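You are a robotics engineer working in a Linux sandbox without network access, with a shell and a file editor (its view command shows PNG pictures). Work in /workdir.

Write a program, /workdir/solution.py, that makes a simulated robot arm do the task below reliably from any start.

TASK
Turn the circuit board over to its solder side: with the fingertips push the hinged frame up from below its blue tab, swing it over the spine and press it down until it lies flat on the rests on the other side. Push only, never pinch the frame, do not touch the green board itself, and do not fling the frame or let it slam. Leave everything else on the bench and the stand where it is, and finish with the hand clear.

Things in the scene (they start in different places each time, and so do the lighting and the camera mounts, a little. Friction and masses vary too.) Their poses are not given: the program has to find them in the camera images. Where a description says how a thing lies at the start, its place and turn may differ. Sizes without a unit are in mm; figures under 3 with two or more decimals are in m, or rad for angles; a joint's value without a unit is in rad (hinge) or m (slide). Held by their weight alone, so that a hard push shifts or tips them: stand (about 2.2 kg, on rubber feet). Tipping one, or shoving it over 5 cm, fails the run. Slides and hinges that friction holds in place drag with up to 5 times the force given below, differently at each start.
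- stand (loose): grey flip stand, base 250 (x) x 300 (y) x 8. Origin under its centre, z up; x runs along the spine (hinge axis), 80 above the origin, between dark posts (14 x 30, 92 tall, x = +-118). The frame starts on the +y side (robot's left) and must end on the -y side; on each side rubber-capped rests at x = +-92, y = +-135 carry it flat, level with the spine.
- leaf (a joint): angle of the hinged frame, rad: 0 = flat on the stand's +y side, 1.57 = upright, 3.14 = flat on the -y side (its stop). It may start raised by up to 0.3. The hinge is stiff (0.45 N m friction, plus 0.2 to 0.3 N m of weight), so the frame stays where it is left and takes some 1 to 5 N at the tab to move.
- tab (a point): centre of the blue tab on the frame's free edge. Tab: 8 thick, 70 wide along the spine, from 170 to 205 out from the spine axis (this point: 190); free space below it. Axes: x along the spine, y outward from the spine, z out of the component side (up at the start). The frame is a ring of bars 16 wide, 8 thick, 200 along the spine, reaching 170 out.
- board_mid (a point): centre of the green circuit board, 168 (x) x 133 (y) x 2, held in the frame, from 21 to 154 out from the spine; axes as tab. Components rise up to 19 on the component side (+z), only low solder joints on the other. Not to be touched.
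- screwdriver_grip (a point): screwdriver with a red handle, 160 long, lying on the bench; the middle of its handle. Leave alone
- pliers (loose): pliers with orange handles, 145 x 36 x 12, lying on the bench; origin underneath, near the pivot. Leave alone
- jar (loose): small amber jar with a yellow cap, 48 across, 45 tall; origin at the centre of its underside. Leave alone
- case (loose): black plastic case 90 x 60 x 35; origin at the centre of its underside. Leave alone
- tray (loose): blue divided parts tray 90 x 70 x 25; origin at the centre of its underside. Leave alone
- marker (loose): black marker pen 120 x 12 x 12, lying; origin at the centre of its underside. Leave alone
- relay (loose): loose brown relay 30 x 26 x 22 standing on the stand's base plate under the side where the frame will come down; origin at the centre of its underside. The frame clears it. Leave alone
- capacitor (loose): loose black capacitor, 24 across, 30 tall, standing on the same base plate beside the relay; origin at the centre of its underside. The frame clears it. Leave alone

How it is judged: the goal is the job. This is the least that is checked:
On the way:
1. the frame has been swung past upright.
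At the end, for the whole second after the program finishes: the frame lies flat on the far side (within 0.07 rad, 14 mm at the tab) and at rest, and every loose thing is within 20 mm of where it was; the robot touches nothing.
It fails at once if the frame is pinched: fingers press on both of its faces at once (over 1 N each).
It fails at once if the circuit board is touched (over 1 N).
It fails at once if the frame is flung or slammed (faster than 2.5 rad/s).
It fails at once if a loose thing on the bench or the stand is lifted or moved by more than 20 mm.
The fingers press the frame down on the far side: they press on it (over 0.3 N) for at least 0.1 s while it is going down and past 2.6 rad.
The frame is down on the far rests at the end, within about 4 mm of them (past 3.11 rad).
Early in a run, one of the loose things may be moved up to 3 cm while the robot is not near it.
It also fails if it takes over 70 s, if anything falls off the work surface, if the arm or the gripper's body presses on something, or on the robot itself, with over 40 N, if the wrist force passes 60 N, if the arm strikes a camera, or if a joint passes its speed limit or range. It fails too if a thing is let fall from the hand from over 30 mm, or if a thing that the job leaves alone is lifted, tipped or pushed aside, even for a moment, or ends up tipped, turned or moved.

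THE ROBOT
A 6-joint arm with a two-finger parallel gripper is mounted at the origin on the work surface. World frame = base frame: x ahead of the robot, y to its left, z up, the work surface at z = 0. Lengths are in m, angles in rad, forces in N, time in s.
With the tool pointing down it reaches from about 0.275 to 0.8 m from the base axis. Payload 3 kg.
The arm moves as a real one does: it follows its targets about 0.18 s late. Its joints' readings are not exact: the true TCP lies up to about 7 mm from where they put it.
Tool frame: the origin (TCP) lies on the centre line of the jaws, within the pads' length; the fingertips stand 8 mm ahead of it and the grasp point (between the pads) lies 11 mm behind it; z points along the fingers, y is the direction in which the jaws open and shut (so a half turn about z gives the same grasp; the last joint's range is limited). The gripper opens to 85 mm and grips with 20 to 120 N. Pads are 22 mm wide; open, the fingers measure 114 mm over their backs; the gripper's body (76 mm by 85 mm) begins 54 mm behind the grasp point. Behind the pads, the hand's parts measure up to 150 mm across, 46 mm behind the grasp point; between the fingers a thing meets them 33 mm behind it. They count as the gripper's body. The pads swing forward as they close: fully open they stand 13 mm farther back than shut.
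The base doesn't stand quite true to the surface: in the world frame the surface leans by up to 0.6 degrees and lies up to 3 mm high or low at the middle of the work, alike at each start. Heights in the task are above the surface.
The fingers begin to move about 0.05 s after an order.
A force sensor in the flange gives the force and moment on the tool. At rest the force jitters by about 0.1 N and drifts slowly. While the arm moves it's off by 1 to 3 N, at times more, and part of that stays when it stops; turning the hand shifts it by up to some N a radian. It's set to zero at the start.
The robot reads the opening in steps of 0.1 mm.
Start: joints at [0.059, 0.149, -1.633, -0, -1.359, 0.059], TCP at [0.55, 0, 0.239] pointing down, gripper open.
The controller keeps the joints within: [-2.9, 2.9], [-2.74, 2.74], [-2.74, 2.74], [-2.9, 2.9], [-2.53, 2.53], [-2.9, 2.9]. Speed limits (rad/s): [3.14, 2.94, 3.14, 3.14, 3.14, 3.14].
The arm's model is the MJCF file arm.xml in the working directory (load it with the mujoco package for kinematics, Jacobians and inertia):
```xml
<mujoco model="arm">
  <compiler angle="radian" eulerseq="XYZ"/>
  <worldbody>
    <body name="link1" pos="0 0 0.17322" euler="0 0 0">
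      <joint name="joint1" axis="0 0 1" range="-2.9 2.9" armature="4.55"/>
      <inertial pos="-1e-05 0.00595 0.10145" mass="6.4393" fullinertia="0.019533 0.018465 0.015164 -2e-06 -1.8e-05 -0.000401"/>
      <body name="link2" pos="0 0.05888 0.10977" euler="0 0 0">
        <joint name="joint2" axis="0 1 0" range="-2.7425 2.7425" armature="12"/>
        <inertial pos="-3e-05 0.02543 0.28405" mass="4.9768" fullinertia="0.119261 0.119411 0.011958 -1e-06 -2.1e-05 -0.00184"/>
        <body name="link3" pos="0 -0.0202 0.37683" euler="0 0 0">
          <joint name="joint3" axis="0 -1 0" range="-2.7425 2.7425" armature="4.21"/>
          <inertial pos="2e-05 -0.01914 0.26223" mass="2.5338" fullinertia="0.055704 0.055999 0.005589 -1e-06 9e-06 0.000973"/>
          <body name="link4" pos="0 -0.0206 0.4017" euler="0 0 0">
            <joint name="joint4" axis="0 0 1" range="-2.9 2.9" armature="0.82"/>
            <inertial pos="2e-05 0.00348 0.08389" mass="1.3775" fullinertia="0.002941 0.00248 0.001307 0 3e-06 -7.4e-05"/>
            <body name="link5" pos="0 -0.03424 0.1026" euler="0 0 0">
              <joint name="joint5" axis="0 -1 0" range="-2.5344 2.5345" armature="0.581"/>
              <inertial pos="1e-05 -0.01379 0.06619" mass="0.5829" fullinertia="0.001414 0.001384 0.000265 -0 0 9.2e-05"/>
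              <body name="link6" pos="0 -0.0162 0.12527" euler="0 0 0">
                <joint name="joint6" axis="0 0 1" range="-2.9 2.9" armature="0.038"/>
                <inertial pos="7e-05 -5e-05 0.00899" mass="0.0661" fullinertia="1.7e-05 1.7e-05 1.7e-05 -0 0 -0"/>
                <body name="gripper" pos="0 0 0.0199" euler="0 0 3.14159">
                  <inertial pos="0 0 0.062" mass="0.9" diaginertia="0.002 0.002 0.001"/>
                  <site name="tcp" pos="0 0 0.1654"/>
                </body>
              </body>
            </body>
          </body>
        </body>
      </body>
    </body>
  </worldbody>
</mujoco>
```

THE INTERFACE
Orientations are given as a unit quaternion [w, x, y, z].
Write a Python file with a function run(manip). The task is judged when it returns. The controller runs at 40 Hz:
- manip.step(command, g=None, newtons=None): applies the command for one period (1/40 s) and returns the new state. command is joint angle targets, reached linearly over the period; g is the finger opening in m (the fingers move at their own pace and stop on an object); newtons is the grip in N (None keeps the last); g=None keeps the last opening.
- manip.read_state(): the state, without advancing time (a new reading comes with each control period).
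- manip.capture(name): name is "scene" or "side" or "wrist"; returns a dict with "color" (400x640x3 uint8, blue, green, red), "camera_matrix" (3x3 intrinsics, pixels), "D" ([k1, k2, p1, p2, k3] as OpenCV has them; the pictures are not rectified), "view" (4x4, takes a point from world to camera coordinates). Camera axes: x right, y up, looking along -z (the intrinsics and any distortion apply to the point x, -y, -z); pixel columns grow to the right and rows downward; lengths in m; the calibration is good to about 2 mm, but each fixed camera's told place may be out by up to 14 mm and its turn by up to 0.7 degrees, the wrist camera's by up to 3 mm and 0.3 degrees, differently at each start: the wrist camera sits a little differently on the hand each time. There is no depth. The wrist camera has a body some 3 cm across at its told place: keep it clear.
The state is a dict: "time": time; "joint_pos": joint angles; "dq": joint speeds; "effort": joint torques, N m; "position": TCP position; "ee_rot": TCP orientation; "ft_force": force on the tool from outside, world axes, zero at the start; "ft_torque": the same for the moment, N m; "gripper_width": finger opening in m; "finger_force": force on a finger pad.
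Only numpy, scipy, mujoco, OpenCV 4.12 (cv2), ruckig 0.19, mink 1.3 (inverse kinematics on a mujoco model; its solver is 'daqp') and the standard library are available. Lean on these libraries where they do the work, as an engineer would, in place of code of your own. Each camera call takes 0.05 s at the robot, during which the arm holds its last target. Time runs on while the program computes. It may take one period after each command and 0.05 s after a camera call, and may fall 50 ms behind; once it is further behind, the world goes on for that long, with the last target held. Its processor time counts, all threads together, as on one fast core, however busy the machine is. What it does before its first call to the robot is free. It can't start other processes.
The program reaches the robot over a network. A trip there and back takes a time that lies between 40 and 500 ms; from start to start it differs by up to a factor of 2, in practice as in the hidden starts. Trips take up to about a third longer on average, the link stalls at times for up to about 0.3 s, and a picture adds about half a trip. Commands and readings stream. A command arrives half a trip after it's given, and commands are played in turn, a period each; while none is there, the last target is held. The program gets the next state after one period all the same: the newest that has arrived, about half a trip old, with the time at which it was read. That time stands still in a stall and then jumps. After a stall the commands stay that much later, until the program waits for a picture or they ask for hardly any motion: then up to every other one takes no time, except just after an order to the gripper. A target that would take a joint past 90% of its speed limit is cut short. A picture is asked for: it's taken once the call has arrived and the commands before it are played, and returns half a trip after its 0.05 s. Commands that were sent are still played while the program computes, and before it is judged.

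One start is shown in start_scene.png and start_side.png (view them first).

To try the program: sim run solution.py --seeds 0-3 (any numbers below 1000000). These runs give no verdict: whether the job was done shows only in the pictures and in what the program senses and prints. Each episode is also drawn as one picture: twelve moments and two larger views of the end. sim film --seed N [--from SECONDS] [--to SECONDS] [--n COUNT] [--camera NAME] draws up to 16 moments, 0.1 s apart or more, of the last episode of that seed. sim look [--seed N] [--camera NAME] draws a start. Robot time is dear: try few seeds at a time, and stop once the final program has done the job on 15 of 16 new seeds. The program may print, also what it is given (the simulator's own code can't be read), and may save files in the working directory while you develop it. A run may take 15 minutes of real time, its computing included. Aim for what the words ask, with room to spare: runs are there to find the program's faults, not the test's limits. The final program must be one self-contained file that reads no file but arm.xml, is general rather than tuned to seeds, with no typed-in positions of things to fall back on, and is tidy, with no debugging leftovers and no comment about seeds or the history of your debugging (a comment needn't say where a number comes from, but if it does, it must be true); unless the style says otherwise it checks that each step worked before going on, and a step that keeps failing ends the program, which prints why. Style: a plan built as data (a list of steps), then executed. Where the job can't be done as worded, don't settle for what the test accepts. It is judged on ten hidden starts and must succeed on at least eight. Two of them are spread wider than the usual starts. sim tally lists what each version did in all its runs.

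View /workdir/start_scene.png

View /workdir/start_side.png

```bash
cd /workdir; ls -la; cat arm.xml | head -5; sim --help; nproc; python -V
```

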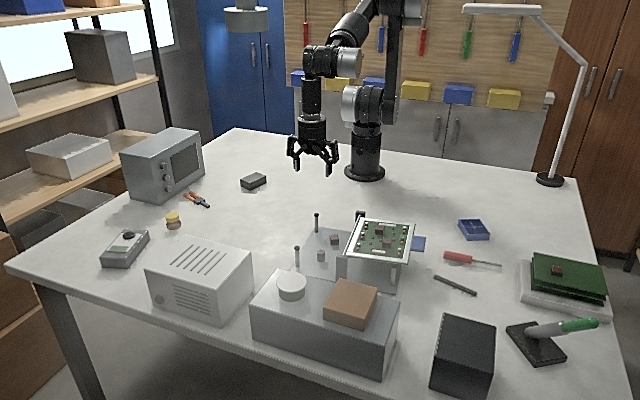

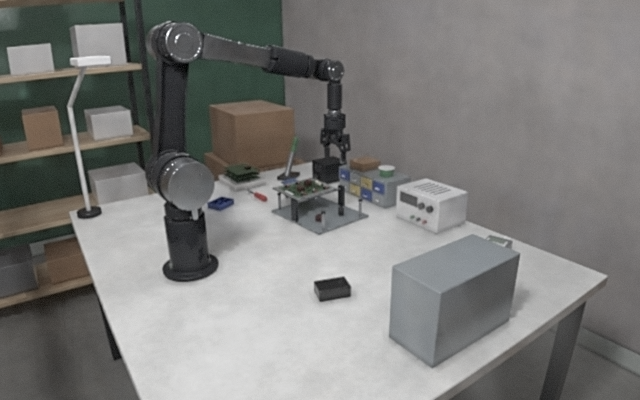

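```text
total 736
drwxr-xr-x  3 agent agent   4096 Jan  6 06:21 .
drwxr-xr-x 23 root  root    4096 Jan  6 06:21 ..
-rw-r--r--  1 agent agent   2088 Jan  1  1970 arm.xml
drwxr-xr-x  2 agent agent   4096 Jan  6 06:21 pics
-rw-r--r--  1 agent agent 402046 Jan  1  1970 start_scene.png
-rw-r--r--  1 agent agent 329580 Jan  1  1970 start_side.png
<mujoco model="arm">
  <compiler angle="radian" eulerseq="XYZ"/>
  <worldbody>
    <body name="link1" pos="0 0 0.17322" euler="0 0 0">
      <joint name="joint1" axis="0 0 1" range="-2.9 2.9" armature="4.55"/>
usage: sim [-h] {run,look,film,tally} ...

positional arguments:
  {run,look,film,tally}

options:
  -h, --help            show this help message and exit
4
Python 3.13.15
```

```bash
cd /workdir; for c in run look film tally; do sim $c --help; done; ls pics; sim look --seed 1 --camera wrist; sim look --seed 2; ls pics
```

```text
usage: sim run [-h] [--seeds SEEDS] [--film] program

positional arguments:
  program

options:
  -h, --help     show this help message and exit
  --seeds SEEDS
  --film
usage: sim look [-h] [--seed SEED] [--camera CAMERA]

options:
  -h, --help       show this help message and exit
  --seed SEED
  --camera CAMERA
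usage: sim film [-h] [--seed SEED] [--from START] [--to STOP] [--n N]
                [--camera CAMERA]

options:
  -h, --help       show this help message and exit
  --seed SEED
  --from START
  --to STOP
  --n N
  --camera CAMERA
usage: sim tally [-h] [program]

positional arguments:
  program

options:
  -h, --help  show this help message and exit
picture: /workdir/pics/look_1.png
picture: /workdir/pics/look_2.png
look_1.png
look_2.png
```

View /workdir/pics/look_1.png

View /workdir/pics/look_2.png

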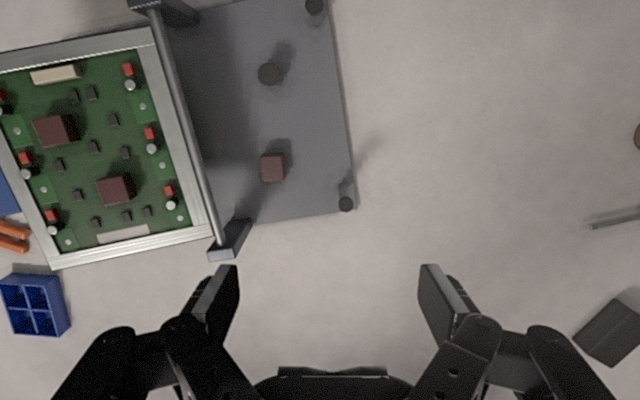

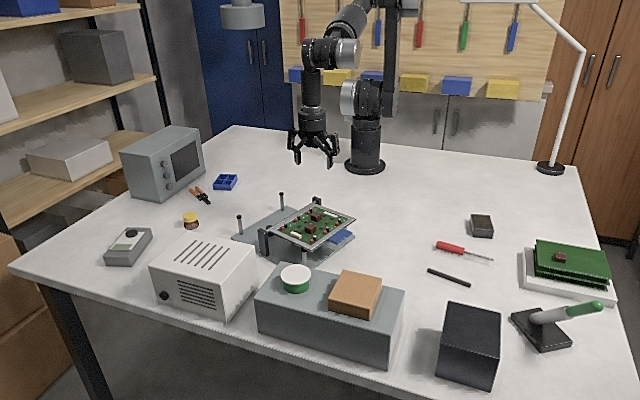

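```bash
mkdir -p /workdir/dev && cd /workdir && cat > dev/probe.py <<'E'
import numpy as np, mujoco, pickle, time, os
from scipy.spatial.transform import Rotation as Rot
m=mujoco.MjModel.from_xml_path('arm.xml'); d=mujoco.MjData(m)
def fk(q):
    d.qpos[:]=q; mujoco.mj_kinematics(m,d); mujoco.mj_comPos(m,d)
    return d.site_xpos[0].copy(), d.site_xmat[0].reshape(3,3).copy()
def ik(p,R,q):
    q=np.array(q,float)
    for i in range(200):
        a,B=fk(q); J=np.zeros((6,6)); mujoco.mj_jacSite(m,d,J[:3],J[3:],0)
        e=np.r_[p-a,Rot.from_matrix(R@B.T).as_rotvec()]
        dq=J.T@np.linalg.solve(J@J.T+1e-4*np.eye(6),e); q+=dq*min(1,.2/(abs(dq).max()+1e-9))
    return q
def run(manip):
    s=manip.read_state(); print(s); q=np.array(s['joint_pos']); p0,R0=fk(q); print(p0,R0)
    out=[]
    def cap(n):
        c=manip.capture(n); st=manip.read_state(); out.append((n,c,st)); print(n,st['time'])
    for n in('scene','side','wrist'): cap(n)
    Rz=lambda a:Rot.from_euler('z',a).as_matrix(); Rx=lambda a:Rot.from_euler('x',a).as_matrix()
    for p,R in [((0.5,0.05,0.40),R0),((0.55,0.18,0.33),Rz(-np.pi/2)@R0),((0.52,0.30,0.25),Rx(-0.6)@Rz(-np.pi/2)@R0)]:
        q1=ik(np.array(p),R,q); print(q1)
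        for u in np.linspace(0,1,70): manip.step(q+(q1-q)*(3*u*u-2*u**3),0.0)
        q=q1
        for i in range(20): manip.step(q)
        cap('wrist')
    cap('scene');cap('side')
    k=0
    while os.path.exists(f'dev/probe{k}.pkl'):k+=1
    pickle.dump(out,open(f'dev/probe{k}.pkl','wb'))
E
sim run dev/probe.py --seeds 2; ls dev pics
for s in 3 4 5 6 7 8 9 10 11 12 13 14; do sim look --seed $s >/dev/null; done
python -c "
import cv2,numpy as np
I=[cv2.imread(f'pics/look_{s}.png')[120:400,80:640] for s in range(3,15)]
cv2.imwrite('dev/m.png',np.vstack([np.hstack(I[i:i+3]) for i in range(0,12,3)]))"
```

```text
seed 2: ran (9.58 s)
  peaks (forces smoothed over 0.04 s; joint_speed as a share of its limit): {'wrist_N': 0.65, 'joint_speed': 0.48}
  printed:
    {'time': 0.0, 'joint_pos': array([ 5.89152787e-02,  1.49612834e-01, -1.63353502e+00,  8.18652808e-05,
           -1.35950874e+00,  5.89151552e-02]), 'dq': array([-0.00048588, -0.00065682,  0.00076695,  0.00042899,  0.0011128 ,
           -0.00117716]), 'effort': array([ 6.63944441e-02, -3.46707648e+01,  2.01733635e+01, -6.96765973e-01,
           -6.44758139e-03, -8.60851173e-03]), 'position': array([5.49761376e-01, 3.55319527e-05, 2.38750660e-01]), 'ee_rot': array([-8.62535387e-06,  9.99999858e-01, -8.54380731e-06, -5.33403505e-04]), 'ft_force': array([0., 0., 0.]), 'ft_torque': array([-0.00017052,  0.00161376,  0.00121693]), 'finger_force': 0.0, 'gripper_width': 0.085412}
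    [5.49761376e-01 3.55319527e-05 2.38750660e-01] [[ 9.99999431e-01 -1.44434713e-05 -1.06680671e-03]
     [-1.44250666e-05 -1.00000000e+00  1.72598199e-05]
     [-1.06680696e-03 -1.72444213e-05 -9.99999431e-01]]
    scene 0.225
    side 0.3833
    wrist 0.575
    [ 1.63993639e-01  1.07831164e-04 -1.46986444e+00  1.92191079e-04
     -1.67267006e+00  1.64030172e-01]
    wrist 3.0
    [ 3.71702301e-01  1.96400414e-01 -1.39810611e+00  9.87973510e-04
     -1.54668259e+00  1.94249209e+00]
    wrist 5.4417
    [ 0.77997509  0.5827009  -1.21056436 -0.4218591  -1.77670399  2.35441206]
    wrist 7.8917
    scene 8.0667
    side 8.2417
seed 2 drawn, picture: /workdir/pics/film_1_2.png
1 run
dev:
probe.py
probe0.pkl

pics:
film_1_2.png
look_1.png
look_2.png
```

View /workdir/dev/m.png

```bash
cd /workdir; cat > dev/show.py <<'E'
import pickle,cv2,numpy as np,sys
sys.path.insert(0,'dev'); from probe import fk
np.set_printoptions(precision=4,suppress=True)
o=pickle.load(open('dev/probe0.pkl','rb'))
for n,c,s in o:
    T=np.linalg.inv(c['view']); print(n,c['camera_matrix'].ravel(),c['D'],T[:3,3], c.keys())
    if n=='wrist':
        p,R=fk(s['joint_pos']); H=np.eye(4);H[:3,:3]=R;H[:3,3]=p; print(np.linalg.inv(H)@T)
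I=[c['color'] for n,c,s in o][2:]
cv2.imwrite('dev/p.png',np.vstack([np.hstack(I[i:i+2]) for i in range(0,6,2)]))
E
python dev/show.py
```

View /workdir/dev/p.png

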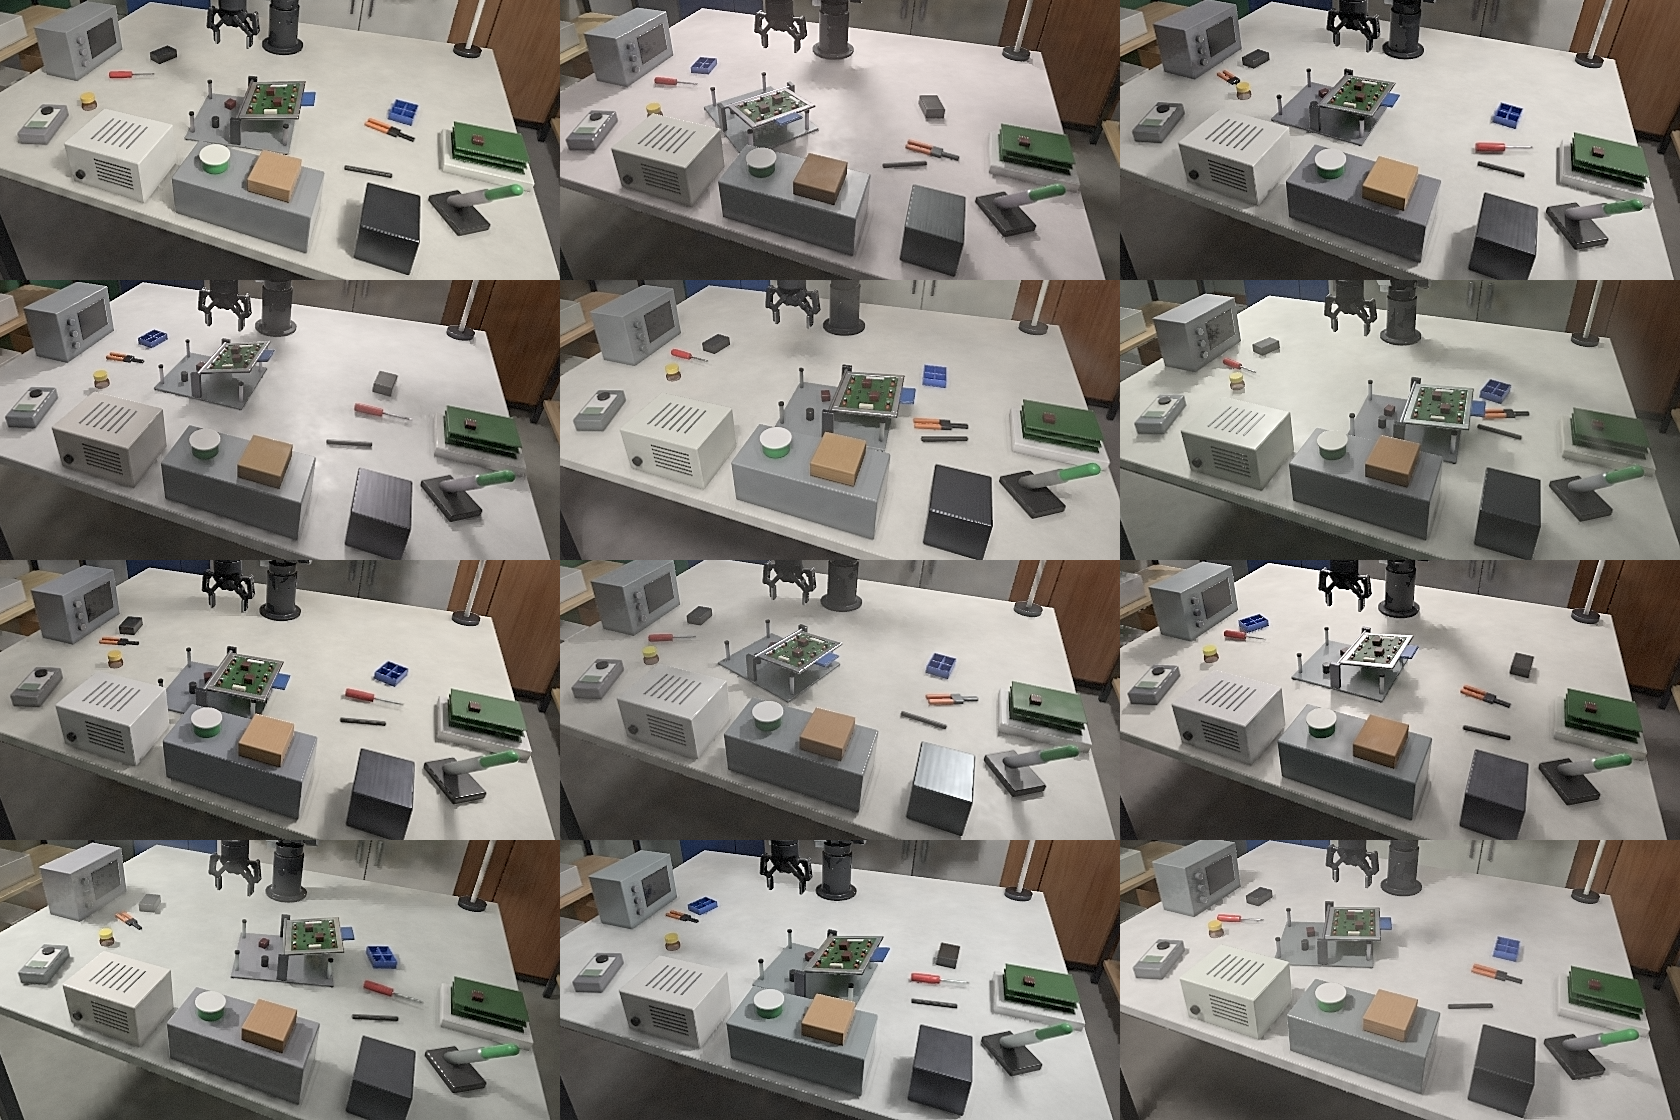

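```text
scene [421.7349   0.     316.6175   0.     421.7349 200.6347   0.       0.
   1.    ] [0.0121 0.     0.     0.     0.    ] [1.532  0.4241 0.7517] dict_keys(['color', 'camera_matrix', 'D', 'view'])
side [449.3637   0.     319.3602   0.     449.3637 197.1419   0.       0.
   1.    ] [-0.1257  0.      0.      0.      0.    ] [-0.3281 -1.2092  0.6653] dict_keys(['color', 'camera_matrix', 'D', 'view'])
wrist [314.559    0.     323.2838   0.     314.559  199.4285   0.       0.
   1.    ] [-0.0311  0.      0.      0.      0.    ] [0.6337 0.0042 0.3731] dict_keys(['color', 'camera_matrix', 'D', 'view'])
[[ 0.001   0.9469  0.3215  0.0838]
 [ 1.     -0.001  -0.0002 -0.0042]
 [ 0.0001  0.3215 -0.9469 -0.1344]
 [ 0.      0.      0.      1.    ]]
wrist [314.559    0.     323.2838   0.     314.559  199.4285   0.       0.
   1.    ] [-0.0311  0.      0.      0.      0.    ] [0.584  0.0541 0.5341] dict_keys(['color', 'camera_matrix', 'D', 'view'])
[[ 0.001   0.9469  0.3216  0.0838]
 [ 1.     -0.001  -0.0002 -0.0042]
 [ 0.0001  0.3216 -0.9469 -0.1344]
 [ 0.      0.      0.      1.    ]]
wrist [314.559    0.     323.2838   0.     314.559  199.4285   0.       0.
   1.    ] [-0.0311  0.      0.      0.      0.    ] [0.5538 0.0957 0.4652] dict_keys(['color', 'camera_matrix', 'D', 'view'])
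[[ 0.0011  0.9469  0.3216  0.0838]
 [ 1.     -0.0012 -0.0001 -0.004 ]
 [ 0.0002  0.3216 -0.9469 -0.1348]
 [ 0.      0.      0.      1.    ]]
wrist [314.559    0.     323.2838   0.     314.559  199.4285   0.       0.
   1.    ] [-0.0311  0.      0.      0.      0.    ] [0.5243 0.3063 0.4086] dict_keys(['color', 'camera_matrix', 'D', 'view'])
[[ 0.0011  0.9469  0.3216  0.0838]
 [ 1.     -0.001  -0.0002 -0.0042]
 [ 0.0001  0.3216 -0.9469 -0.1344]
 [ 0.      0.      0.      1.    ]]
scene [421.7349   0.     316.6175   0.     421.7349 200.6347   0.       0.
   1.    ] [0.0121 0.     0.     0.     0.    ] [1.532  0.4241 0.7517] dict_keys(['color', 'camera_matrix', 'D', 'view'])
side [449.3637   0.     319.3602   0.     449.3637 197.1419   0.       0.
   1.    ] [-0.1257  0.      0.      0.      0.    ] [-0.3281 -1.2092  0.6653] dict_keys(['color', 'camera_matrix', 'D', 'view'])
```

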